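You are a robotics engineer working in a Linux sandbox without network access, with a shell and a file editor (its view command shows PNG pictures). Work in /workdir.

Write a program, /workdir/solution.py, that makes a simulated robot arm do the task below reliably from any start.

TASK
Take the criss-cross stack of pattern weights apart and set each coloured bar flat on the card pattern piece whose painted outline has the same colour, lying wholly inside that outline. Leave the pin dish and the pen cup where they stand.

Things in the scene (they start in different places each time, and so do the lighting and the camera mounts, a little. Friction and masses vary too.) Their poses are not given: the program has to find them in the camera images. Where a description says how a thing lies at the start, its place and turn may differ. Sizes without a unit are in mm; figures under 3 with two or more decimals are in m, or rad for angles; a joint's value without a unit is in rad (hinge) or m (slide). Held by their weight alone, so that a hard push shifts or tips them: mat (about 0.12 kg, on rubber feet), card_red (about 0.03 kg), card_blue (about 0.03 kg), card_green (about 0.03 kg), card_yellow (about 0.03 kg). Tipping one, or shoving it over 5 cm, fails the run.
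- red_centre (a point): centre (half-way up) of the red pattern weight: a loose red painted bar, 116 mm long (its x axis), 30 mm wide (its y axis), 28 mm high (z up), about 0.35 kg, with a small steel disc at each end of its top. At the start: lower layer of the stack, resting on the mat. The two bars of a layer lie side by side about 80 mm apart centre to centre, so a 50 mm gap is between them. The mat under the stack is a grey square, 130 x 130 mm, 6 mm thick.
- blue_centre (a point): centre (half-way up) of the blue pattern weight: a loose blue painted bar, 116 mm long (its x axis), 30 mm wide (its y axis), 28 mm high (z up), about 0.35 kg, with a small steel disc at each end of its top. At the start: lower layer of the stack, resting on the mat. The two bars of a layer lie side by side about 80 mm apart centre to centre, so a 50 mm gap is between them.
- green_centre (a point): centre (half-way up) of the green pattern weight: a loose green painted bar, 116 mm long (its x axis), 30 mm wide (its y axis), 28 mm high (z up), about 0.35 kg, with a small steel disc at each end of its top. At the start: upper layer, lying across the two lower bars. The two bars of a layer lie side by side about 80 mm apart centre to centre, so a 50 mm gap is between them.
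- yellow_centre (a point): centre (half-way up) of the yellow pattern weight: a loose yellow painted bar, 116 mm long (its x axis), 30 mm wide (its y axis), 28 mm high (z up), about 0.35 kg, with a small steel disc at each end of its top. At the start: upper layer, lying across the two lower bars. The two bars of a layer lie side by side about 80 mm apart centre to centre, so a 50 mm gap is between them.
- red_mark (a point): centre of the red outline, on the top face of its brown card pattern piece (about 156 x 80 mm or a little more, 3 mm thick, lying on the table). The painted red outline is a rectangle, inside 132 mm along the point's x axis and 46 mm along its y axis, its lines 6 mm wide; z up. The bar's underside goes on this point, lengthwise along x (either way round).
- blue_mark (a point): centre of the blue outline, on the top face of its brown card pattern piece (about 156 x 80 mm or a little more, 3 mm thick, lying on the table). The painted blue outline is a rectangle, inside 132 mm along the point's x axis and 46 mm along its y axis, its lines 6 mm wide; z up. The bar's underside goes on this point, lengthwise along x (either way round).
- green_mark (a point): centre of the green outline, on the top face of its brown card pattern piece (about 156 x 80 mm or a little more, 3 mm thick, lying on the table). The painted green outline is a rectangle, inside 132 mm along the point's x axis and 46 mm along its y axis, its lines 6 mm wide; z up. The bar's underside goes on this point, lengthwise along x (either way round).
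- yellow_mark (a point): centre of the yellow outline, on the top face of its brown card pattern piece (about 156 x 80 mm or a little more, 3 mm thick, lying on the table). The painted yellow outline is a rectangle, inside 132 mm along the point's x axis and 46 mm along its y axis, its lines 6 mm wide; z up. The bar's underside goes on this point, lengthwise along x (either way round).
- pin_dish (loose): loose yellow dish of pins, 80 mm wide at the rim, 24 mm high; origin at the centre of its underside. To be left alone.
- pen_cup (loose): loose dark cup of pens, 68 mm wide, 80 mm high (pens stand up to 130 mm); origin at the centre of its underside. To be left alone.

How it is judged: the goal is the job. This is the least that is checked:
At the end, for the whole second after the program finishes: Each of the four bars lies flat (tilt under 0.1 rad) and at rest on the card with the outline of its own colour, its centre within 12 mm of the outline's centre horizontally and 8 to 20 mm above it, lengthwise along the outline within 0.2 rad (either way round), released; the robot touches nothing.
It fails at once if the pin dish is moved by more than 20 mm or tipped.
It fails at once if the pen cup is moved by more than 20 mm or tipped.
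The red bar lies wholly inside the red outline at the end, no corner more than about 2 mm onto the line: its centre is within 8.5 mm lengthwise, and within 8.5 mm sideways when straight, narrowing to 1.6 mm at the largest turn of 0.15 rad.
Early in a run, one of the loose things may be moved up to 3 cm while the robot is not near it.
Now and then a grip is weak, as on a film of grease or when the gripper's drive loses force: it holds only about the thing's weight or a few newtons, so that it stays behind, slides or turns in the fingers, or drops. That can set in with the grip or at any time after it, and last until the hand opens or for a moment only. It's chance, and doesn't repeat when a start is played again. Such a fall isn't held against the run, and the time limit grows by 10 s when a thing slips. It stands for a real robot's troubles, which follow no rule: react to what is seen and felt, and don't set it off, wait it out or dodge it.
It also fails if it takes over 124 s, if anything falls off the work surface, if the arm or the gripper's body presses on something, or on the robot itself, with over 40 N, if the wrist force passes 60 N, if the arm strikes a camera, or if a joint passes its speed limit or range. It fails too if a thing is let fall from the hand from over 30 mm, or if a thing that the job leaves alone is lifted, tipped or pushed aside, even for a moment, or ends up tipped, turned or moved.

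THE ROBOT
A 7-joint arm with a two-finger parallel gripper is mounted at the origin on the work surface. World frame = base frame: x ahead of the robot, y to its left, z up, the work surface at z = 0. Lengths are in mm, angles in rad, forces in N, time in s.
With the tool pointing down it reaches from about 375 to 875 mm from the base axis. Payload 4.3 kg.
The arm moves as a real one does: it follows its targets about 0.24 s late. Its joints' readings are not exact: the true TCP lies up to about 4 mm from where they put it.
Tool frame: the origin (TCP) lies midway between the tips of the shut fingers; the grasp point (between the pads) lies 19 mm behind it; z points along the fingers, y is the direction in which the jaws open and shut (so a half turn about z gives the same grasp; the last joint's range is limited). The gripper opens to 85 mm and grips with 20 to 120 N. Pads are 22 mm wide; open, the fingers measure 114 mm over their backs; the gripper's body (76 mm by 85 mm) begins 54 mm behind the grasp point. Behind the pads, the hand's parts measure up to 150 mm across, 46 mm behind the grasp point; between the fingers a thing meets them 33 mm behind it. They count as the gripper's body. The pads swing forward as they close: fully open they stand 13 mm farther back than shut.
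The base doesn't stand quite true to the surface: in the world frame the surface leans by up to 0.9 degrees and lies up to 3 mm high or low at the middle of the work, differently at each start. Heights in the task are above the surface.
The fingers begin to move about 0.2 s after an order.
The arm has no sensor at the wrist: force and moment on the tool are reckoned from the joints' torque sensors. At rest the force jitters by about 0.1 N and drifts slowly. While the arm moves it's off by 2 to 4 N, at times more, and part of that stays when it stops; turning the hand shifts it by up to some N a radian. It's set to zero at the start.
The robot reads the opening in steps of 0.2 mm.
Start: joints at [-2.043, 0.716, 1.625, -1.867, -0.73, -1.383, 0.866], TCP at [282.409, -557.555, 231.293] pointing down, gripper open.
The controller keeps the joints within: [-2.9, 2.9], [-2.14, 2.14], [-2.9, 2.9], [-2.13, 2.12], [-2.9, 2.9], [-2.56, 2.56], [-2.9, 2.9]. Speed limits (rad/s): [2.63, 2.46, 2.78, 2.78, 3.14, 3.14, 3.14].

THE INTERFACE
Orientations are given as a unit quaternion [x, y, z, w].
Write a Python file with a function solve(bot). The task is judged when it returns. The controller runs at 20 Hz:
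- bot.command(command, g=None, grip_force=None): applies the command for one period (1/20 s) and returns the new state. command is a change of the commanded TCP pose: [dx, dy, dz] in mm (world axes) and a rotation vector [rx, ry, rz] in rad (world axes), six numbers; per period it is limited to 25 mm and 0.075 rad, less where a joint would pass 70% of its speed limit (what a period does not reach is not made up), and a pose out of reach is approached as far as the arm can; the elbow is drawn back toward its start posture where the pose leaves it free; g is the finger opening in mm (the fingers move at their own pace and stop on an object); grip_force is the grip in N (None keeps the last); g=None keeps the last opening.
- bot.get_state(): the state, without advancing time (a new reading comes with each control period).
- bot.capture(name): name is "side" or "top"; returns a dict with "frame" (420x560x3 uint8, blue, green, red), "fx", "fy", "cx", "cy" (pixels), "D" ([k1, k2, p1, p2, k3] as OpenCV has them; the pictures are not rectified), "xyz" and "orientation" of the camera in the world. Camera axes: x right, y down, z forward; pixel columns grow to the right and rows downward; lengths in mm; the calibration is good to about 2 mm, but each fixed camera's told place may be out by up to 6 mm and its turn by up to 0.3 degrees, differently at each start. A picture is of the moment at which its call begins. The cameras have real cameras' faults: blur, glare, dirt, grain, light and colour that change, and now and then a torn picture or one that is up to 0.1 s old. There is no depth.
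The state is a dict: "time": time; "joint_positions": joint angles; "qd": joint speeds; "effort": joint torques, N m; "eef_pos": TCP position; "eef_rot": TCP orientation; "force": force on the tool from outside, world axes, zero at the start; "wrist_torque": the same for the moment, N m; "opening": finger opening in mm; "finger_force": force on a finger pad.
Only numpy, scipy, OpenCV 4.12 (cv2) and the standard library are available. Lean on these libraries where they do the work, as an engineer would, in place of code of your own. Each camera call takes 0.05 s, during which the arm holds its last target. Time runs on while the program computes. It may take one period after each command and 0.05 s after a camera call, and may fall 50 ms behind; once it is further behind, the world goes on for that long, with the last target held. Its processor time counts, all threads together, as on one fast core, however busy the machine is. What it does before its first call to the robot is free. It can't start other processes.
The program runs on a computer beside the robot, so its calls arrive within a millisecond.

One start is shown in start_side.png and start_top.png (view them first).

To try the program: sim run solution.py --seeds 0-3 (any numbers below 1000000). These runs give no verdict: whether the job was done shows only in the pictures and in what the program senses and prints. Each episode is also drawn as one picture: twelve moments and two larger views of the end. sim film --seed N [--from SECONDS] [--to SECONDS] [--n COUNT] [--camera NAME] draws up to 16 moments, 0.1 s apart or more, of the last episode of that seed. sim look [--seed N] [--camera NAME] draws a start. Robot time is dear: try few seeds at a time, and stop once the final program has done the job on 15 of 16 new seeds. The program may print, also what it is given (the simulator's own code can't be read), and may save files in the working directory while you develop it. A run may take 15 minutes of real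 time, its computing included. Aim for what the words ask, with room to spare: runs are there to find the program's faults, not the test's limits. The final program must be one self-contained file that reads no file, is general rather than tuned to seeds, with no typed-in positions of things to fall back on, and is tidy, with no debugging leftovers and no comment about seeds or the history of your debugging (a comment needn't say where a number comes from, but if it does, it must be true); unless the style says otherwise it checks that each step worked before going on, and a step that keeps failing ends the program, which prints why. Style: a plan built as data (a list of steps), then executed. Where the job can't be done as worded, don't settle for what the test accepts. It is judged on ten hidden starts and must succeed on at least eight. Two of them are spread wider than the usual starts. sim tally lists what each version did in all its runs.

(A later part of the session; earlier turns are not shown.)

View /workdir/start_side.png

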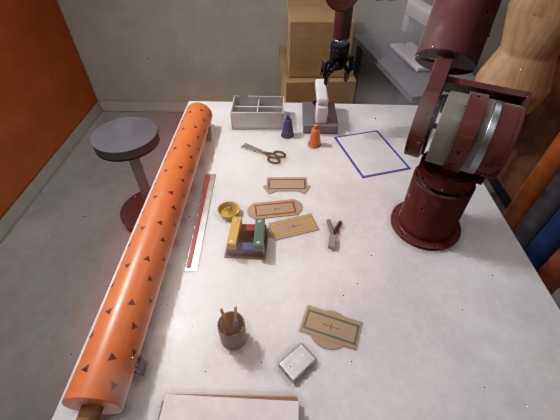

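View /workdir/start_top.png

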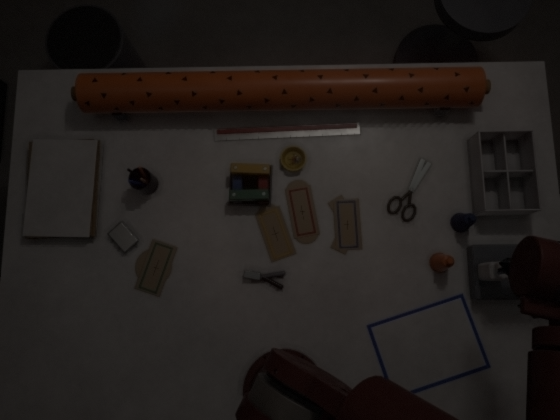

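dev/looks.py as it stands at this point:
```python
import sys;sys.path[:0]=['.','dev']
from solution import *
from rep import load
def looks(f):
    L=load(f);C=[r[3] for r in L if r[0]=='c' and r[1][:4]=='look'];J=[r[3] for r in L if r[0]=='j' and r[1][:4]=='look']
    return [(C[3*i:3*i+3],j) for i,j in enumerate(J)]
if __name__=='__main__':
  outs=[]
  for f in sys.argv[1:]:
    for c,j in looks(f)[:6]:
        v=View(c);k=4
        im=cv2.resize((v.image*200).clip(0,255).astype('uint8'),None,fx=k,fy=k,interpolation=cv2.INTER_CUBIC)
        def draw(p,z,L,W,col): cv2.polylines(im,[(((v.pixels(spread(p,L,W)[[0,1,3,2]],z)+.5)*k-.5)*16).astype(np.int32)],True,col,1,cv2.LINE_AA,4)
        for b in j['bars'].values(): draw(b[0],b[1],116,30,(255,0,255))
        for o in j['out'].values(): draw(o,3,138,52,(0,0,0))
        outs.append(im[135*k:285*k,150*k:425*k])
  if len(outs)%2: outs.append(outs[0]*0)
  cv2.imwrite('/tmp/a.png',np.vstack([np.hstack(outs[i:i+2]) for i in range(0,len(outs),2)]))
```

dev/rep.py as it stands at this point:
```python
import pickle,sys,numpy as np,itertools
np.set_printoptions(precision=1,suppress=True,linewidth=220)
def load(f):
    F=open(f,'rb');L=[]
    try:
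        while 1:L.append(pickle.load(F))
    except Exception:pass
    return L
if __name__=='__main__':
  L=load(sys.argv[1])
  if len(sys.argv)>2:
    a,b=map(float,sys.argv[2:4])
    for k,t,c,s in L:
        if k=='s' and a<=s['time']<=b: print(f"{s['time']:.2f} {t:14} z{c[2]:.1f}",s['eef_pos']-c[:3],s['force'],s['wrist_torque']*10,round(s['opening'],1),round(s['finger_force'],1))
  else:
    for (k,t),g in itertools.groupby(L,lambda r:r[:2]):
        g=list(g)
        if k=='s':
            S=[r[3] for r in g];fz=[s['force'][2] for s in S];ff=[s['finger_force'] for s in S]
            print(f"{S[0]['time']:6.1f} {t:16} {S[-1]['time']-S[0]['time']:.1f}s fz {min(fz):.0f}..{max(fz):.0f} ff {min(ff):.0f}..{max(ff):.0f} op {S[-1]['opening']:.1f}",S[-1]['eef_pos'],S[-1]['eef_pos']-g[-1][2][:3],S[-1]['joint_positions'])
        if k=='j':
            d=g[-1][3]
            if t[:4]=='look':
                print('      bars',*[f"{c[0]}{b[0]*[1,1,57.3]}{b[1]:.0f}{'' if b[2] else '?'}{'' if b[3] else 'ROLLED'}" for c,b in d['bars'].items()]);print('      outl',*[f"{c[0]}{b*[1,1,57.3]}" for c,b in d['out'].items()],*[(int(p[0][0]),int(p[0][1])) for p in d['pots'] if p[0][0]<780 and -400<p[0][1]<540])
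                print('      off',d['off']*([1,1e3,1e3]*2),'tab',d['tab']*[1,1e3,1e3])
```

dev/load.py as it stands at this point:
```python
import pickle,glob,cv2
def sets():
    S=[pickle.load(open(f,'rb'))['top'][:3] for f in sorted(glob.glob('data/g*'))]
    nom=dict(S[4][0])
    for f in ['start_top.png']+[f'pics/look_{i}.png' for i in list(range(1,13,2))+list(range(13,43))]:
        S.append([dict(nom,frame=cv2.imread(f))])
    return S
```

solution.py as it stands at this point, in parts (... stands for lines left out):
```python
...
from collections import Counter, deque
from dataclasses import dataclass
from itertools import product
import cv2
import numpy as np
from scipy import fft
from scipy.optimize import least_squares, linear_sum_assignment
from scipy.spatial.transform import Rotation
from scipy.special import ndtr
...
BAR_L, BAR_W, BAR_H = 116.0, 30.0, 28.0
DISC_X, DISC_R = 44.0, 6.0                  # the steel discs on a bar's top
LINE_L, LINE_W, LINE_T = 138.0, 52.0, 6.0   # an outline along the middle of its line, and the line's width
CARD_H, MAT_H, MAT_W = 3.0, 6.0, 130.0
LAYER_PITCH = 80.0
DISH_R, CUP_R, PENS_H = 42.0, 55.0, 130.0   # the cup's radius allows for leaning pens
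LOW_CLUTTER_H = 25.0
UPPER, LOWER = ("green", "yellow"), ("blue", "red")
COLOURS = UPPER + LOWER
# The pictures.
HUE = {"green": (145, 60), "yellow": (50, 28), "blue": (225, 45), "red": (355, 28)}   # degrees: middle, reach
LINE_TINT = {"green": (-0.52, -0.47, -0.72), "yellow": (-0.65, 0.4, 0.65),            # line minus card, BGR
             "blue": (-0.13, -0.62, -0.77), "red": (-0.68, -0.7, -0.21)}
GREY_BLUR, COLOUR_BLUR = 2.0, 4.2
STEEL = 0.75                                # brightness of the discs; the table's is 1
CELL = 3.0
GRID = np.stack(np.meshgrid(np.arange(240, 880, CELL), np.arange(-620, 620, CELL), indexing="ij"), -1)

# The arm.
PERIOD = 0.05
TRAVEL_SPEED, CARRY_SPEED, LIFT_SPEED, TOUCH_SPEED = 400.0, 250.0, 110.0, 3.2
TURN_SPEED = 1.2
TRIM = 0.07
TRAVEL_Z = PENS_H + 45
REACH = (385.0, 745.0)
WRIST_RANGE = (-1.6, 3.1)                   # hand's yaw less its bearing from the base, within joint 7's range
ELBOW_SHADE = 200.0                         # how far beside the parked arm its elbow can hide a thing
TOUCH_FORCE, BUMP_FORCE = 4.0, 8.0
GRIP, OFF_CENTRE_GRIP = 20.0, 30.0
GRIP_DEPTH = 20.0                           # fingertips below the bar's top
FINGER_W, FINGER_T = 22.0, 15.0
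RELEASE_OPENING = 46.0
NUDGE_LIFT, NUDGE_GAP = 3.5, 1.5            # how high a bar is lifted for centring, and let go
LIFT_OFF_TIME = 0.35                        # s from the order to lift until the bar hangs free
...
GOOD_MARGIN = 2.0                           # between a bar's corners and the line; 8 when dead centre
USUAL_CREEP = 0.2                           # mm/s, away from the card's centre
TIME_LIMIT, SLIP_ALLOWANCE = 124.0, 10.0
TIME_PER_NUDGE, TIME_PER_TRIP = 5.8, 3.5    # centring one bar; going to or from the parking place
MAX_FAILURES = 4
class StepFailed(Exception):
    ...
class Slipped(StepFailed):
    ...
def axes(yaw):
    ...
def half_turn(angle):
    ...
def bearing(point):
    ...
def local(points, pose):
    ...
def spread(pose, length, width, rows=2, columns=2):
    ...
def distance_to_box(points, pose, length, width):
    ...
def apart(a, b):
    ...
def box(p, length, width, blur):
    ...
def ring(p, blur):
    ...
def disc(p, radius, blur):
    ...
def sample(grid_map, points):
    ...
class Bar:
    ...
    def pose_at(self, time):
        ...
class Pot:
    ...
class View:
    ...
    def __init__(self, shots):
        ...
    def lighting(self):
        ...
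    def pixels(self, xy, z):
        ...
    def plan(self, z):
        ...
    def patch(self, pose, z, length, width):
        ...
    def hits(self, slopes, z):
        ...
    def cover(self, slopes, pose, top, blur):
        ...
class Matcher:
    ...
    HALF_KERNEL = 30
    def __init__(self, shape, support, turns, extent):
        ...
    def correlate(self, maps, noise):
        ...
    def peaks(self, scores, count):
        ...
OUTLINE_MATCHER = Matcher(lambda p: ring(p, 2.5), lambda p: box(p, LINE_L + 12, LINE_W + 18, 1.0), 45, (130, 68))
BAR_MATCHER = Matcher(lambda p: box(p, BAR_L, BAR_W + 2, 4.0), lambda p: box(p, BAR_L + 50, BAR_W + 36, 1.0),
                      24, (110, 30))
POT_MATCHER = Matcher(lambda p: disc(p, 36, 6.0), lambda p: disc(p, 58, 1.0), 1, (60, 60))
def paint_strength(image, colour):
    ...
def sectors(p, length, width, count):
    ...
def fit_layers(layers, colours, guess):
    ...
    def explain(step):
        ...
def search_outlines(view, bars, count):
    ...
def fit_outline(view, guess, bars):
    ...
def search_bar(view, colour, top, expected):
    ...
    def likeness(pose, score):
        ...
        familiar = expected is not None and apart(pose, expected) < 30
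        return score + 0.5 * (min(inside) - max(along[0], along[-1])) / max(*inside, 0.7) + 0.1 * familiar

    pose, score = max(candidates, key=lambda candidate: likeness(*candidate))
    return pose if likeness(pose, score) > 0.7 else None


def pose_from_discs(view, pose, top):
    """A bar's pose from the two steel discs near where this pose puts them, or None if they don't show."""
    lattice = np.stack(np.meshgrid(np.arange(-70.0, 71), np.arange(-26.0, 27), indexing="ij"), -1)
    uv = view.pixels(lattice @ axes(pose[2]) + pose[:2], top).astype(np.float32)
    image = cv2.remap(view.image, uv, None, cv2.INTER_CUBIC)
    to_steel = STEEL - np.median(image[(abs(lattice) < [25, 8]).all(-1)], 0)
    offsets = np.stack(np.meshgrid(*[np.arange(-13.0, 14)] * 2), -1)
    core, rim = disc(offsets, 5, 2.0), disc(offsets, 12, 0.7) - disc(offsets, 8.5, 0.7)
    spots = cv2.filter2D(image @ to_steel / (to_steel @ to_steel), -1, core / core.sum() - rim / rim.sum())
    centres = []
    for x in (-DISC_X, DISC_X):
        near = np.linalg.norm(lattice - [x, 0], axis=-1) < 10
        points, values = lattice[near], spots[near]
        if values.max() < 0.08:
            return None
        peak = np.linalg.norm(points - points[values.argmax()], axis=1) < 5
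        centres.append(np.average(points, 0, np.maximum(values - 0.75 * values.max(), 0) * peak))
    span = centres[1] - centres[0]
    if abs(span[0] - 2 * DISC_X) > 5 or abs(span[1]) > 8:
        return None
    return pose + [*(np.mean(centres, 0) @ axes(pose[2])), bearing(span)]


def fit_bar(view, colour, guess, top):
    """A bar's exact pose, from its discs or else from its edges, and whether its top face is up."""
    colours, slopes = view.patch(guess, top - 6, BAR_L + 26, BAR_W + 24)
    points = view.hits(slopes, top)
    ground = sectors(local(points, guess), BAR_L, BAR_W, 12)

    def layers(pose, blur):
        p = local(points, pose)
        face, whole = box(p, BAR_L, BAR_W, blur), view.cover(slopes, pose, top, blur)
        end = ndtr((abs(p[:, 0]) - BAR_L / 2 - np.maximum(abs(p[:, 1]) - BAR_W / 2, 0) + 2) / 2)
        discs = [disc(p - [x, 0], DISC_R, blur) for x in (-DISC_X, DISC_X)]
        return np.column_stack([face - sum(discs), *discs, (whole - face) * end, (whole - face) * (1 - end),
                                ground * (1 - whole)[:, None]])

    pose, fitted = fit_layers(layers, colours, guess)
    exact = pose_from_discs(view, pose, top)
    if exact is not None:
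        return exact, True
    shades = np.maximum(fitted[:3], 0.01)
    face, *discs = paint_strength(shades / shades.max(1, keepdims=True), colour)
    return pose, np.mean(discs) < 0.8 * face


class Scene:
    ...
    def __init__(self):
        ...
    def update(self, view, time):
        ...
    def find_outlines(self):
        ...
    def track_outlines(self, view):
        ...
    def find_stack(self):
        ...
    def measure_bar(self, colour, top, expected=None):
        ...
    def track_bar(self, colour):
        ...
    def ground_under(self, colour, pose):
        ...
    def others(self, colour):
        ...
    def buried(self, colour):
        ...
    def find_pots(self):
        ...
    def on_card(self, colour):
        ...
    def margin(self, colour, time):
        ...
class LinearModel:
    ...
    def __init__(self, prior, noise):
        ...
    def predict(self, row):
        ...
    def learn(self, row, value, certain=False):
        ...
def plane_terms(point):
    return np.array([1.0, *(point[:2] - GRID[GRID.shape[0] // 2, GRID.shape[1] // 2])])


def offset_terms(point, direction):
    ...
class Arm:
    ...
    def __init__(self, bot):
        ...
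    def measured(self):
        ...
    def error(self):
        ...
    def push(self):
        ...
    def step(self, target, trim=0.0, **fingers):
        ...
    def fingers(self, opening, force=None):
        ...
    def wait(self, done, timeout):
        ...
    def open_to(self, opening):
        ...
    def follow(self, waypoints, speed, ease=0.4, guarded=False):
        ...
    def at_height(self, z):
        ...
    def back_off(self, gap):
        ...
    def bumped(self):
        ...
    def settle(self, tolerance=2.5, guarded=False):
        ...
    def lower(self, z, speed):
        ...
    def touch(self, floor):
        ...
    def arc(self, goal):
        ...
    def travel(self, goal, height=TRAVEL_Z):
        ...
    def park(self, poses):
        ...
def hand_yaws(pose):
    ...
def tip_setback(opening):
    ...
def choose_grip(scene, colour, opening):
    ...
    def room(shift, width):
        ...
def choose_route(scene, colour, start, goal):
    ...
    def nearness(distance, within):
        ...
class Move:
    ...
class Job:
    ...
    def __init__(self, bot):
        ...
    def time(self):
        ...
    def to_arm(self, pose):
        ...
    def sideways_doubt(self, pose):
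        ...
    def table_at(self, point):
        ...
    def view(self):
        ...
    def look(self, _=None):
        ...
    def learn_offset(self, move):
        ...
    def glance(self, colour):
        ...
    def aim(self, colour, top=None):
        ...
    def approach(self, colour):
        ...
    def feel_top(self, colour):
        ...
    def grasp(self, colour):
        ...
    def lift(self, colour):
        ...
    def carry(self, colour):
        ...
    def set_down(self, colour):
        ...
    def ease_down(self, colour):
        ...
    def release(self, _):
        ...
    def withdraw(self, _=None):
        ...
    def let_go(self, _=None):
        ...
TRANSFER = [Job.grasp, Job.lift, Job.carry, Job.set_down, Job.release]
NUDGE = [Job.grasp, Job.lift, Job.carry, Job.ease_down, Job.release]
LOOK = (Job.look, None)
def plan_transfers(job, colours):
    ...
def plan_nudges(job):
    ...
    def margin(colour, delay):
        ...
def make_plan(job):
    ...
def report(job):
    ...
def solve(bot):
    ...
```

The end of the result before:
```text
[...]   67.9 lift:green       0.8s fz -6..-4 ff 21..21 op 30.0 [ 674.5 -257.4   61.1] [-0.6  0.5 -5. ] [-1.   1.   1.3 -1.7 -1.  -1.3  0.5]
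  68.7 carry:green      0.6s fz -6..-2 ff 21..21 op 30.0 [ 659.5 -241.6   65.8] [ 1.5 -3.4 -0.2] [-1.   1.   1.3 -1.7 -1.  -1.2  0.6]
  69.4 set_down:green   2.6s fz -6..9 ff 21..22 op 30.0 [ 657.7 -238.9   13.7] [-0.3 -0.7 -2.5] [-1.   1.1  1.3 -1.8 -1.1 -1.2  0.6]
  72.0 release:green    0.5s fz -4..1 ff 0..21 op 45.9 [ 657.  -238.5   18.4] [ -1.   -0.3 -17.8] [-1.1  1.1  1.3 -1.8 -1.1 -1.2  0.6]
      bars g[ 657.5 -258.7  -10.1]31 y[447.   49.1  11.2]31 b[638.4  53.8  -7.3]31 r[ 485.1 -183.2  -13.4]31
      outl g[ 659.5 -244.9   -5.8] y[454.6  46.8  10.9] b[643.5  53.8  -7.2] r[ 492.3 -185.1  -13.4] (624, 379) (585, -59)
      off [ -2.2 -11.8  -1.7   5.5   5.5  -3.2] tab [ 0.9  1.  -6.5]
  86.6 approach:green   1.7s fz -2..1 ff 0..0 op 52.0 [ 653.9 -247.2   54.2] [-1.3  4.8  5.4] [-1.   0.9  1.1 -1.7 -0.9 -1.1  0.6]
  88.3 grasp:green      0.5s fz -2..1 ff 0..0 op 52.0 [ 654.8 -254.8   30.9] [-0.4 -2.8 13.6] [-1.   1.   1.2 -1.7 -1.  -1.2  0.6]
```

```bash
cd /workdir; cat > dev/crop.py <<'E'
import sys;sys.path[:0]=['.','dev']
from solution import *
from looks import looks
f,col=sys.argv[1:3];outs=[]
for c,j in looks(f):
    v=View(c);k=8
    im=cv2.resize((v.image*200).clip(0,255).astype('uint8'),None,fx=k,fy=k,interpolation=cv2.INTER_CUBIC);raw=im.copy()
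    def draw(p,z,L,W,col): cv2.polylines(im,[(((v.pixels(spread(p,L,W)[[0,1,3,2]],z)+.5)*k-.5)*16).astype(np.int32)],True,col,1,cv2.LINE_AA,4)
    for b in j['bars'].values(): draw(b[0],b[1],116,30,(255,0,255))
    for o in j['out'].values(): draw(o,3,138,52,(0,0,0))
    u,w=(v.pixels(j['out'][col][:2],3)*k).astype(int)
    outs.append(np.vstack([x[w-260:w+260,u-170:u+170] for x in (raw,im)]))
cv2.imwrite('/tmp/a.png',np.hstack(outs))
E
python3 dev/crop.py data/r2230607_7499.pk green; python3 dev/rep.py data/r2230607_7499.pk 88.2 89 | cut -c1-150
cat > dev/t22.py <<'E'
import sys;sys.path[:0]=['.','dev']
from solution import *
from looks import looks
np.set_printoptions(precision=2,suppress=True,linewidth=200)
v=View(looks('data/r2230607_7498.pk')[0][0])
for p,s in search_outlines(v,[],9):
    q,t=fit_outline(v,p,[]);print(p,round(s,2),q,t,np.array([t@LINE_TINT[c] for c in COLOURS]))
cv2.imwrite('/tmp/b.png',cv2.resize((v.plan(3)*200).clip(0,255).astype('uint8')[::-1,::-1],None,fx=3,fy=3,interpolation=cv2.INTER_CUBIC))
E
python3 dev/t22.py
```

View /tmp/a.png

View /tmp/b.png

```text
88.24 approach:green z48.8 [-1.   6.   8.8] [-4.1  5.2 -0.2] [-1.7 -0.9  9.4] 52.0 0.0
88.29 approach:green z48.8 [-1.3  4.8  5.4] [-3.7  4.9 -0.8] [-2.  -0.6  8.4] 52.0 0.0
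88.34 grasp:green    z48.4 [-1.3  4.5  3.2] [-3.5  4.7  0.6] [ 0.6 -1.2  7.8] 52.0 0.0
88.39 grasp:green    z46.9 [-1.   4.4  3.2] [-2.9  3.8  1. ] [ 1.6 -1.2  6.5] 52.0 0.0
88.44 grasp:green    z44.3 [-0.4  4.2  5.1] [-5.3  3.6  0.3] [ 0.1 -1.4 10.4] 52.0 0.0
88.49 grasp:green    z41.3 [0.3 3.5 7.8] [-4.4  4.5  0.4] [-0.3 -1.2  9.2] 52.0 0.0
88.54 grasp:green    z38.3 [ 0.9  2.6 10.4] [-4.   5.4  1.2] [ 0.6 -1.3  9. ] 52.0 0.0
88.59 grasp:green    z35.3 [ 1.5  1.3 12.4] [-3.7  6.4  0.5] [-1.3 -1.   9.1] 52.0 0.0
88.64 grasp:green    z32.3 [ 1.8  0.1 13.8] [-3.   5.2  0.1] [-1.5 -0.7  7.5] 52.0 0.0
88.69 grasp:green    z29.3 [ 1.8 -1.1 14.5] [-3.6  5.4 -0.6] [-2.9 -0.4  8.4] 52.0 0.0
88.74 grasp:green    z26.3 [ 1.6 -2.1 14.6] [-3.8  5.1 -0.4] [-2.1 -0.6  8.7] 52.0 0.0
88.79 grasp:green    z23.3 [ 1.3 -2.8 14.5] [-3.5  6.4 -0.7] [-2.9 -0.5  9.2] 52.0 0.0
88.84 grasp:green    z20.3 [ 0.6 -3.  14.1] [-4.3  5.5 -2.3] [-5.5  0.   9.8] 52.0 0.0
88.89 grasp:green    z17.3 [-0.4 -2.8 13.6] [-4.4  6.3 -1.5] [-3.9 -0.3 10.3] 52.0 0.0
[ 591.   -263.      0.28] 0.94 [ 590.   -263.57    0.27] [-0.7  -0.7  -0.18] [0.82 0.06 0.66 1.  ]
[627.   256.    -0.35] 0.84 [628.19 254.53  -0.37] [-0.23 -0.62 -0.75] [ 0.95 -0.59  0.99  0.75]
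[495.   376.     0.21] 0.82 [496.12 376.67   0.23] [-0.51 -0.48 -0.72] [ 1.   -0.33  0.91  0.83]
[ 861.   -557.     -1.54] 0.49 [ 849.73 -557.97   -1.52] [ 0.84  0.12 -0.53] [-0.11 -0.84  0.23 -0.54]
[ 306.   -344.      0.28] 0.46 [ 305.13 -346.44    0.31] [0.91 0.4  0.07] [-0.71 -0.39 -0.42 -0.92]
[861.   556.     1.54] 0.46 [852.48 550.76   1.49] [ 0.65 -0.06 -0.76] [ 0.24 -0.94  0.54 -0.24]
[861.   -20.     1.54] 0.45 [869.2  -17.23   1.54] [0.68 0.5  0.53] [-0.97  0.11 -0.81 -0.93]
[474.     7.    -1.19] 0.44 [473.18   8.26  -1.18] [0.49 0.6  0.63] [-0.99  0.34 -0.92 -0.88]
[ 861.   -245.      1.54] 0.44 [ 851.5  -250.56    1.55] [ 0.31 -0.3  -0.9 ] [ 0.63 -0.91  0.84  0.19]
```

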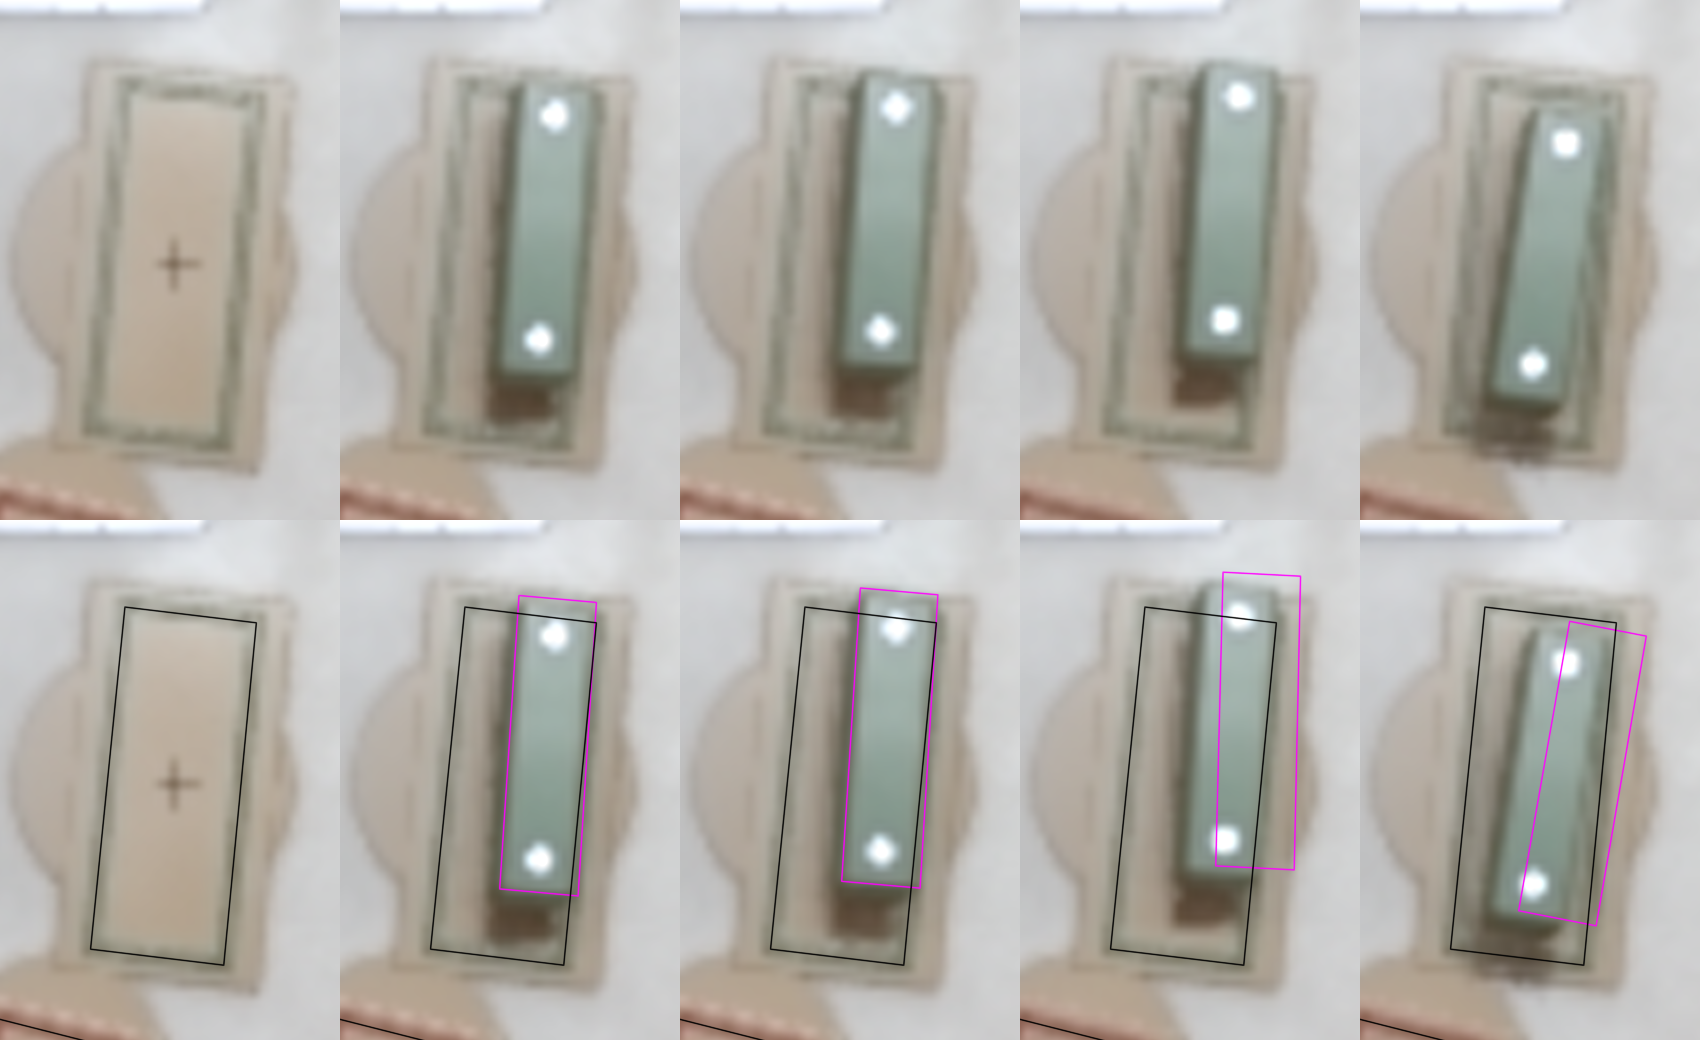

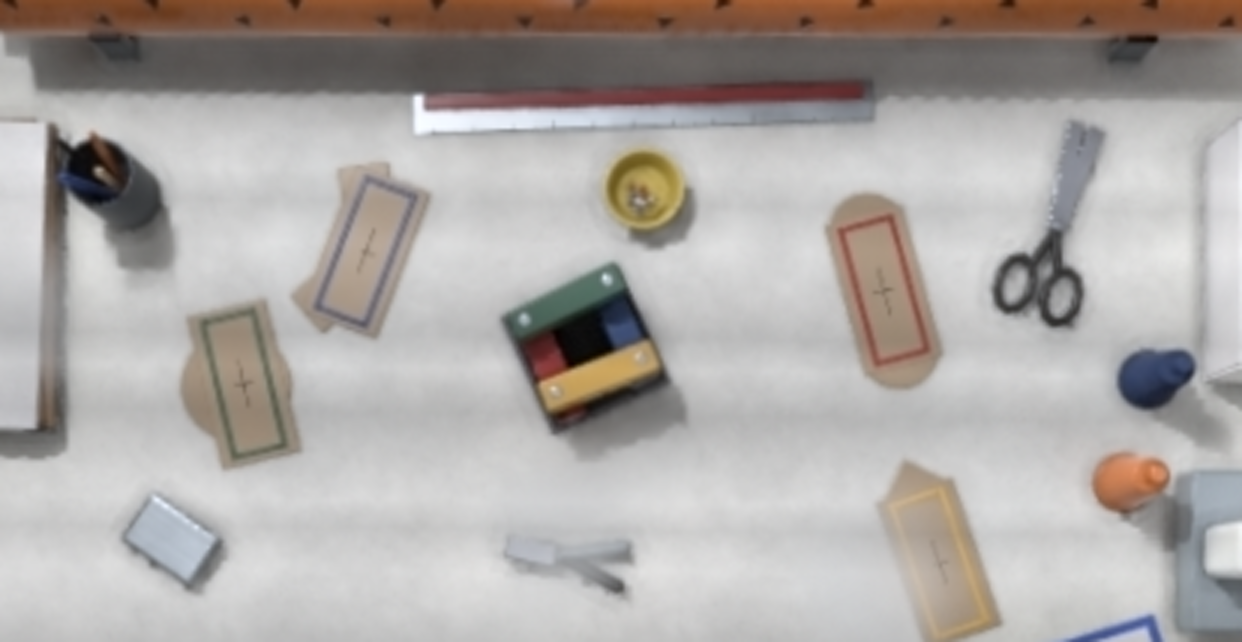

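```bash
cd /workdir; cp solution.py dev/v9.py; python3 - <<'E'
s=open('solution.py').read()
def rep(a,b):
    global s
    assert s.count(a)==1,a
    s=s.replace(a,b)
a=s.index('def pose_from_discs');b=s.index('def fit_bar')
s=s[:a]+'''def pose_from_discs(view, pose, top):
    """A bar's pose from the clearest pair of steel discs near this pose, or None if none shows."""
    lattice = np.stack(np.meshgrid(np.arange(-80.0, 81), np.arange(-38.0, 39), indexing="ij"), -1)
    uv = view.pixels(lattice @ axes(pose[2]) + pose[:2], top).astype(np.float32)
    image = cv2.remap(view.image, uv, None, cv2.INTER_CUBIC)
    paint = np.median(image[(abs(lattice) < [25, 8]).all(-1)], 0)
    to_steel = max(STEEL, paint.min() + 0.4) - paint       # glare brightens both
    offsets = np.stack(np.meshgrid(*[np.arange(-13.0, 14)] * 2), -1)
    core, rim = disc(offsets, 5, 2.0), disc(offsets, 12, 0.7) - disc(offsets, 8.5, 0.7)
    spots = cv2.filter2D(image @ to_steel / (to_steel @ to_steel), -1, core / core.sum() - rim / rim.sum())
    peaks = (spots == cv2.dilate(spots, np.ones((9, 9)))) & (spots > 0.08)

    def candidates(x):
        """The (centre, strength) of each spot near one end."""
        near = peaks & (np.linalg.norm(lattice - [x, 0], axis=-1) < 22)
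        for point, strength in zip(lattice[near], spots[near]):
            around = np.linalg.norm(lattice - point, axis=-1) < 5
            yield np.average(lattice[around], 0, np.maximum(spots[around] - 0.75 * strength, 0)), strength

    pairs = [(p * q, a, b) for (a, p), (b, q) in product(candidates(-DISC_X), candidates(DISC_X))
             if abs(np.linalg.norm(b - a) - 2 * DISC_X) < 5 and abs(bearing(b - a)) < 0.2]
    DBG.append(sorted([(round(float(p**.5),2),*((a+b)/2).round(0),round(np.linalg.norm(b-a),1)) for p,a,b in pairs],reverse=True))
    if not pairs:
        return None
    _, a, b = max(pairs, key=lambda pair: pair[0])
    return pose + [*((a + b) / 2 @ axes(pose[2])), bearing(b - a)]


DBG=[]
'''+s[b:]
rep("np.arange(240, 880, CELL)","np.arange(150, 880, CELL)")
rep("GRID[GRID.shape[0] // 2, GRID.shape[1] // 2]","WORK_MIDDLE")
rep("REACH = (","WORK_MIDDLE = (560.0, 0.0)\nREACH = (")
open('dev/cand.py','w').write(s)
E
ls pics/look_* | wc -l; for i in $(seq 200 259); do sim look --seed $i --camera top; done | tail -2
```

```text
42
picture: /workdir/pics/look_101.png
picture: /workdir/pics/look_102.png
```

```bash
cd /workdir; cat > dev/tdisc.py <<'E'
import sys,glob;sys.path[:0]=['.','dev']
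import cand;from cand import *
from looks import looks
np.set_printoptions(precision=1,suppress=True,linewidth=200,legacy='1.25')
for f in sorted(glob.glob('data/old/r22[12]*')+glob.glob('data/old/r2208*')+['data/r2230607_7499.pk']):
  for n,(c,j) in enumerate(looks(f)):
    if len(c)<3: continue
    v=View(c)
    for col,b in j['bars'].items():
        if b[1]==34 and col in LOWER and any(j['bars'][u][1]>50 for u in UPPER): continue
        cand.DBG.clear();g=search_bar(v,col,b[1],b[0])
        if g is None: print(f,n,col,'NONE');continue
        p,up=fit_bar(v,col,g,b[1]);D=cand.DBG[0]
        if not D or len(D)>1 or D[0][0]<.2 or apart(p,b[0])>2.5: print(f[-13:],n,col,round(apart(p,b[0]),1),round(apart(p,g),1),D)
E
OMP_NUM_THREADS=1 python3 dev/tdisc.py
cat > dev/tv5.py <<'E'
import sys,time
sys.path[:0]=['dev','.']
import cand
from cand import *
from load import sets
from looks import looks
np.set_printoptions(precision=2,suppress=True,linewidth=200,legacy='1.25')
outs=[]
px=lambda p:((np.array(p)[...,:2]-GRID[0,0])/CELL)[...,::-1].round().astype(np.int32)
C={'red':(0,0,255),'green':(0,160,0),'blue':(255,0,0),'yellow':(0,220,255)}
S=sets();S+=[[dict(S[-1][0],frame=cv2.imread(f'pics/look_{i}.png'))] for i in range(43,103)]+[looks('data/r2230607_7498.pk')[0][0]]
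P=[]
for n,s in enumerate(S):
    sc=Scene();t=time.process_time();v=View(s);cand.DBG.clear()
    im=(v.plan(3)*200).clip(0,255).astype('uint8')
    try: sc.update(v,0)
    except StepFailed as e: print(n,e);outs.append(im[::-1,::-1]);continue
    t=time.process_time()-t
    for D in cand.DBG:
        if not D or len(D)>1 and D[1][0]>.6*D[0][0] or D[0][0]<.15: print(n,D)
    P+=[*sc.outlines.values(),sc.mat]
    for c in COLOURS:
        cv2.circle(im,px(sc.outlines[c]).tolist(),4,C[c],-1)
        b=sc.bars[c].pose;o=sc.outlines[c].copy();o[2]=b[2]+half_turn(o[2]-b[2])
        r,h=choose_route(sc,c,b,o);cv2.polylines(im,[px(r)],False,C[c],3 if h>100 else 1)
        g=choose_grip(sc,c,64 if c in UPPER else 50)
        if g[0] or g[1]<50 or not sc.bars[c].upright: print(n,c,g,sc.bars[c])
        sc.bars[c]=Bar(o,31)
    for p,r,h in [(q.centre,q.radius,q.height) for q in sc.pots]: cv2.circle(im,px(p).tolist(),int(r/3),(255,0,255) if h>50 else (0,0,0))
    im=im[::-1,::-1].copy();cv2.putText(im,str(n),(5,40),0,.7,(0,0,0),2);outs.append(im)
P=np.array(P);r=np.hypot(*P.T[:2]);print(t,P.min(0),P.max(0),r.min(),r.max())
outs+= [outs[0]*0]*20
cv2.imwrite('/tmp/a.png',np.vstack([np.hstack(outs[i:i+5]) for i in range(45,80,5)]))
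cv2.imwrite('/tmp/b.png',np.vstack([np.hstack(outs[i:i+5]) for i in range(80,110,5)]))
E
OMP_NUM_THREADS=1 python3 dev/tv5.py
```

```text
8275_20673.pk 0 yellow 11.8 14.4 [(0.21, 6.0, -9.0, 90.1), (0.17, -2.0, 7.0, 85.6)]
8275_20673.pk 1 green 0.8 4.4 [(0.54, -0.0, 0.0, 87.0), (0.13, 8.0, -18.0, 90.5)]
8275_20673.pk 1 yellow 12.9 13.2 [(0.16, 7.0, -9.0, 89.8), (0.13, -0.0, 5.0, 86.9)]
8275_20673.pk 2 green 0.4 2.1 [(0.56, -0.0, -0.0, 87.2), (0.16, 6.0, -18.0, 90.2)]
8275_20673.pk 2 yellow 4.3 6.4 [(0.15, -4.0, -1.0, 88.6)]
8275_20673.pk 2 blue 4.3 5.0 [(0.51, 0.0, 4.0, 88.7)]
8275_20673.pk 2 red 3.5 3.7 [(0.53, 1.0, -2.0, 87.6)]
8275_20673.pk 3 green 5.0 2.9 [(0.54, -4.0, -0.0, 87.8)]
8275_20673.pk 3 yellow 3.8 6.9 [(0.14, -3.0, -1.0, 88.1)]
8275_20673.pk 4 yellow 4.5 4.9 [(0.14, -4.0, 0.0, 88.6)]
8275_20673.pk 5 green 0.8 3.2 [(0.53, -0.0, 0.0, 87.1), (0.17, 7.0, -18.0, 89.7)]
8275_20673.pk 5 yellow 3.4 6.4 [(0.14, -3.0, -0.0, 87.6)]
8276_20676.pk 0 yellow 2.7 3.2 [(0.14, 2.0, 1.0, 84.9)]
8276_20676.pk 1 yellow 2.9 3.4 [(0.13, 3.0, 1.0, 85.4)]
8276_20676.pk 2 yellow 5.7 9.6 [(0.19, -5.0, 2.0, 85.4)]
8276_20676.pk 2 blue 3.9 2.9 [(0.83, 1.0, 3.0, 87.7)]
8276_20676.pk 2 red 5.9 3.0 [(0.64, 0.0, -5.0, 87.6)]
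8276_20676.pk 3 yellow 5.5 6.5 [(0.21, -4.0, 1.0, 84.6)]
8276_20676.pk 3 blue 0.7 4.1 [(0.79, -1.0, -0.0, 87.9), (0.18, 6.0, -18.0, 89.8)]
8276_20676.pk 4 yellow 5.1 1.8 [(0.18, 2.0, 3.0, 84.0)]
8276_20676.pk 4 blue 0.5 2.3 [(0.77, 0.0, -0.0, 87.8), (0.29, 0.0, -9.0, 90.1), (0.14, 16.0, -15.0, 86.5)]
8276_20676.pk 5 green 0.4 4.8 [(0.58, -0.0, -1.0, 87.4), (0.12, -20.0, -8.0, 87.3)]
8276_20676.pk 5 yellow 2.9 7.8 [(0.2, -2.0, 2.0, 88.9)]
8276_20676.pk 5 blue 0.6 3.9 [(0.79, -0.0, -0.0, 87.7), (0.19, 9.0, 18.0, 87.9)]
8277_20675.pk 0 green 4.6 6.5 [(0.26, 2.0, -2.0, 87.2)]
8277_20675.pk 0 yellow 0.1 3.9 []
8277_20675.pk 1 yellow 0.1 4.3 []
8277_20675.pk 2 green 1.8 2.1 [(0.41, -1.0, -0.0, 88.0), (0.12, 13.0, -12.0, 83.5)]
8277_20675.pk 2 yellow 7.1 5.9 [(0.23, -2.0, 5.0, 87.9), (0.22, -4.0, -3.0, 86.1)]
8277_20675.pk 2 blue 9.0 3.7 [(0.36, 0.0, -6.0, 87.3), (0.32, -2.0, 21.0, 86.9)]
8277_20675.pk 2 red 3.0 2.3 [(0.5, -0.0, 3.0, 87.3)]
8277_20675.pk 3 green 2.3 2.7 [(0.41, -1.0, -0.0, 88.4), (0.12, 13.0, -12.0, 83.8)]
8277_20675.pk 3 yellow 6.2 4.8 [(0.23, -2.0, 5.0, 87.6), (0.21, -3.0, -3.0, 86.2)]
8277_20675.pk 3 blue 1.2 6.4 [(0.54, -1.0, 0.0, 89.1), (0.28, 0.0, 21.0, 88.9)]
8277_20675.pk 3 red 3.2 2.4 [(0.5, -0.0, 3.0, 87.4)]
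8277_20675.pk 4 green 0.7 2.2 [(0.52, -0.0, 0.0, 88.0), (0.17, 16.0, -12.0, 84.5)]
8277_20675.pk 4 yellow 6.6 5.8 [(0.19, -1.0, 4.0, 86.3), (0.19, -1.0, -3.0, 86.8)]
8277_20675.pk 4 blue 1.2 4.5 [(0.42, 1.0, -1.0, 87.3), (0.14, -15.0, -14.0, 84.0)]
8277_20675.pk 4 red 0.3 3.5 [(0.63, 0.0, 0.0, 87.2), (0.11, 18.0, -9.0, 83.3), (0.1, 19.0, -5.0, 84.0)]
8277_20675.pk 5 green 3.1 4.1 [(0.41, -2.0, -1.0, 88.4)]
8277_20675.pk 5 yellow 5.1 4.7 [(0.22, -3.0, 4.0, 85.2), (0.18, -4.0, -3.0, 83.7)]
8277_20675.pk 5 blue 9.0 7.1 [(0.52, -7.0, -0.0, 87.9), (0.23, -0.0, 18.0, 87.7)]
8277_20675.pk 6 yellow 6.3 3.8 [(0.25, -3.0, 4.0, 88.0)]
8277_20675.pk 6 blue 1.2 4.9 [(0.47, 1.0, -0.0, 88.1), (0.32, 1.0, 9.0, 90.1), (0.25, -1.0, 18.0, 92.4)]
5631_25857.pk 0 green 4.2 6.5 [(0.26, 2.0, -2.0, 87.2)]
5631_25857.pk 0 yellow 1.9 3.9 []
5631_25857.pk 1 yellow 2.3 4.3 []
5631_25857.pk 2 yellow 6.2 6.4 [(0.23, -2.0, 4.0, 85.6), (0.18, -2.0, -3.0, 86.0)]
5631_25857.pk 2 blue 0.2 3.6 [(0.36, 1.0, -6.0, 87.2), (0.32, -1.0, 21.0, 87.7)]
5631_25857.pk 3 green 0.0 2.7 [(0.48, -0.0, 0.0, 87.8), (0.16, 15.0, -12.0, 85.5)]
5631_25857.pk 3 yellow 6.7 4.2 [(0.24, -3.0, 4.0, 87.1), (0.18, -3.0, -3.0, 87.1)]
5631_25857.pk 3 blue 0.0 4.2 [(0.53, 1.0, -1.0, 86.6), (0.27, -12.0, 16.0, 89.1), (0.19, -14.0, -15.0, 87.9)]
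5634_25860.pk 0 yellow 2.0 3.2 [(0.14, 2.0, 1.0, 84.9)]
5634_25860.pk 1 yellow 1.7 3.4 [(0.14, 3.0, 1.0, 85.2)]
5634_25860.pk 2 yellow 1.1 5.2 [(0.17, 3.0, 2.0, 87.6)]
5634_25860.pk 3 yellow 0.8 5.7 [(0.19, 1.0, 1.0, 85.4)]
5638_25862.pk 0 yellow 2.6 5.6 [(0.2, 1.0, -2.0, 87.7)]
5638_25862.pk 2 yellow 7.2 8.7 [(0.16, 4.0, 5.0, 89.3)]
5638_25862.pk 2 blue 0.0 5.5 [(0.75, 1.0, 0.0, 87.6), (0.27, 19.0, -5.0, 88.4), (0.26, 20.0, 4.0, 88.2)]
5638_25862.pk 3 yellow 5.8 6.9 [(0.14, 3.0, 3.0, 87.0)]
5638_25862.pk 4 yellow 5.4 6.6 [(0.17, 4.0, 2.0, 88.0)]
5638_25862.pk 4 blue 0.0 2.8 [(0.64, -1.0, 0.0, 88.6), (0.3, 3.0, 21.0, 85.8)]
5638_25862.pk 5 yellow 6.8 9.2 [(0.17, 4.0, 4.0, 87.4)]
5644_25861.pk 0 green 0.0 3.9 [(0.93, 0.0, 1.0, 88.1), (0.43, 1.0, -8.0, 90.7)]
5644_25861.pk 1 green 0.0 4.9 [(0.64, 0.0, -0.0, 88.0), (0.13, -15.0, 12.0, 89.6)]
5644_25861.pk 2 red 0.0 4.9 [(0.74, 1.0, 1.0, 88.1), (0.17, 20.0, 4.0, 91.4)]
4168_31589.pk 0 yellow 3.6 5.0 [(0.17, -0.0, 1.0, 83.8), (0.15, 4.0, 4.0, 92.8)]
4168_31589.pk 1 yellow 3.2 6.0 [(0.17, -1.0, -0.0, 84.3)]
4168_31589.pk 2 yellow 3.2 5.8 [(0.17, -1.0, -0.0, 83.6)]
4168_31589.pk 3 yellow 5.6 4.9 [(0.17, -2.0, 3.0, 86.0), (0.11, 4.0, -8.0, 87.9)]
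4168_31589.pk 4 yellow 5.2 2.8 [(0.19, -1.0, 3.0, 86.1), (0.16, -0.0, -1.0, 85.2), (0.15, 2.0, -3.0, 91.8), (0.12, 2.0, -7.0, 89.6)]
4168_31589.pk 4 blue 0.1 4.5 [(0.85, -1.0, 1.0, 87.7), (0.2, -3.0, 20.0, 88.8)]
4168_31589.pk 5 yellow 6.4 1.1 [(0.18, -2.0, 3.0, 86.5), (0.17, -1.0, -3.0, 89.8), (0.16, -4.0, -1.0, 90.0), (0.15, -2.0, -8.0, 92.0)]
4168_31589.pk 6 yellow 6.1 7.1 [(0.19, -1.0, 4.0, 87.0), (0.17, 1.0, -3.0, 91.3)]
30607_7499.pk 0 yellow 2.9 2.8 [(0.14, 2.0, -1.0, 85.5)]
30607_7499.pk 1 yellow 2.8 2.7 [(0.14, 2.0, -1.0, 85.4)]
30607_7499.pk 2 green 1.1 5.1 [(1.03, -1.0, 1.0, 88.8), (0.18, 20.0, 0.0, 89.4)]
30607_7499.pk 2 yellow 3.8 7.4 [(0.21, 2.0, -1.0, 87.3)]
30607_7499.pk 3 green 12.9 4.3 [(1.06, -1.0, 0.0, 88.8), (0.17, 19.0, 1.0, 88.8)]
30607_7499.pk 3 yellow 2.7 4.7 [(0.21, 2.0, -1.0, 88.0)]
30607_7499.pk 3 red 0.0 8.7 [(1.1, 0.0, 1.0, 88.0), (0.17, 16.0, -14.0, 87.6)]
30607_7499.pk 4 green 14.6 3.2 [(1.14, -1.0, 1.0, 88.7)]
30607_7499.pk 4 yellow 4.3 5.6 [(0.22, 3.0, -1.0, 87.3)]
0 [(0.21, -0.0, 2.0, 85.7), (0.16, -1.0, -4.0, 85.6)]
1 [(0.12, 1.0, 2.0, 88.0)]
2 [(0.09, 1.0, -1.0, 84.1)]
3 [(0.13, -0.0, 0.0, 85.0)]
4 [(0.21, 6.0, -9.0, 90.2), (0.17, -2.0, 7.0, 85.5)]
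4 [(0.21, 4.0, -10.0, 90.1), (0.17, -4.0, 7.0, 85.5)]
5 [(0.14, 2.0, 1.0, 85.5)]
6 []
9 [(0.09, 2.0, -1.0, 84.4)]
10 [(0.12, 2.0, 2.0, 88.4)]
11 [(0.21, -0.0, 2.0, 86.1), (0.16, -1.0, -4.0, 86.0)]
12 [(0.22, 6.0, -9.0, 90.0), (0.17, -2.0, 8.0, 85.7)]
12 [(0.23, 4.0, -10.0, 90.0), (0.17, -4.0, 7.0, 85.7)]
13 []
14 [(0.14, -3.0, 2.0, 86.4)]
15 [(0.11, -0.0, -5.0, 83.8)]
15 [(0.11, -0.0, -5.0, 83.8)]
18 [(0.18, -2.0, -2.0, 88.5), (0.17, -0.0, 4.0, 84.5)]
19 [(0.09, 0.0, 2.0, 85.9)]
20 [(0.23, 0.0, 0.0, 89.7), (0.22, 1.0, -3.0, 88.5)]
23 [(0.2, -8.0, -10.0, 92.1), (0.18, -8.0, -2.0, 92.9)]
23 [(0.2, -7.0, -8.0, 92.1), (0.18, -7.0, -0.0, 92.8)]
24 [(0.11, 1.0, -8.0, 83.4)]
24 [(0.11, 1.0, -5.0, 83.6)]
25 []
26 []
28 [(0.57, 1.0, 0.0, 88.9), (0.37, 2.0, -8.0, 88.9)]
28 [(0.1, 1.0, 0.0, 84.4)]
30 [(0.26, 5.0, 8.0, 86.7), (0.2, 6.0, 1.0, 90.3), (0.2, -8.0, -10.0, 90.1), (0.15, 8.0, -9.0, 86.1)]
30 [(0.26, 6.0, 8.0, 86.6), (0.2, 7.0, 1.0, 90.3), (0.2, -7.0, -10.0, 90.2), (0.15, 8.0, -9.0, 86.1)]
33 []
35 [(0.13, -0.0, -1.0, 86.9)]
36 [(0.14, -1.0, 13.0, 91.5)]
36 []
39 [(0.09, 2.0, -3.0, 84.7)]
43 [(0.12, -2.0, 0.0, 87.5)]
43 [(0.12, -2.0, 0.0, 87.5)]
44 [(0.1, -2.0, -2.0, 84.2)]
45 []
46 red (0, 41) Bar(pose=array([ 419.5 , -366.82,    0.09]), top=34.0, level=True, upright=True, seen=None, creep=0.0)
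47 [(0.38, 2.0, 20.0, 89.8), (0.32, 2.0, -3.0, 88.5)]
47 []
50 [(0.15, -1.0, -7.0, 87.7), (0.14, -4.0, 1.0, 84.4), (0.1, -1.0, 1.0, 88.3)]
50 [(0.15, -1.0, -7.0, 87.7), (0.14, -4.0, 1.0, 84.4), (0.1, -1.0, 1.0, 88.3)]
53 [(0.14, 1.0, 5.0, 86.1)]
58 [(0.18, -2.0, 5.0, 88.5), (0.18, -16.0, -10.0, 84.3)]
58 [(0.18, -2.0, 5.0, 88.4), (0.18, -16.0, -10.0, 84.3)]
58 blue (24, 50) Bar(pose=array([ 494.14, -391.36,   -0.01]), top=34.0, level=True, upright=True, seen=None, creep=0.0)
60 [(0.13, 2.0, -0.0, 83.6)]
61 [(0.1, -3.0, -3.0, 84.5)]
62 [(0.29, 2.0, -2.0, 88.4), (0.25, 4.0, 20.0, 91.8)]
62 [(0.12, 5.0, -2.0, 88.7)]
62 [(0.12, 2.0, -2.0, 92.9), (0.12, -1.0, -2.0, 88.5)]
63 [(0.24, 7.0, -9.0, 90.6), (0.16, -2.0, -1.0, 87.5), (0.14, -2.0, 7.0, 85.3), (0.14, -3.0, 3.0, 85.1)]
63 [(0.24, 7.0, -8.0, 90.8), (0.16, -3.0, 0.0, 87.4), (0.14, -3.0, 8.0, 85.3), (0.14, -3.0, 5.0, 85.2)]
66 [(0.1, 2.0, -0.0, 85.3)]
69 []
73 []
74 []
75 [(0.13, 1.0, 1.0, 84.4)]
75 [(0.12, 1.0, 1.0, 84.4)]
76 []
84 the yellow outline is not to be seen
85 []
85 []
87 [(0.44, -6.0, -1.0, 89.1), (0.28, -4.0, 6.0, 85.8)]
88 red (12, 50) Bar(pose=array([566.56, 140.99,   0.24]), top=34.0, level=True, upright=True, seen=None, creep=0.0)
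90 [(0.2, -2.0, -1.0, 87.6), (0.15, 1.0, 4.0, 84.0), (0.12, 4.0, 8.0, 90.4)]
92 [(0.1, -2.0, -9.0, 83.9)]
92 [(0.11, 2.0, -3.0, 83.9)]
93 [(0.2, -2.0, -1.0, 89.5), (0.18, 7.0, 10.0, 91.4), (0.15, -3.0, 4.0, 88.8)]
95 [(0.13, -2.0, 3.0, 86.3)]
102 [(0.43, -0.0, -4.0, 86.8), (0.33, 10.0, 18.0, 91.2), (0.23, -14.0, -14.0, 85.0), (0.18, -14.0, -7.0, 85.6)]
102 [(0.13, -2.0, 1.0, 84.4)]
105 the yellow outline is not to be seen
394.019300561 [ 314.87 -399.01   -1.71] [707.08 423.3    1.53] 425.34878262015997 757.0496096511598
```

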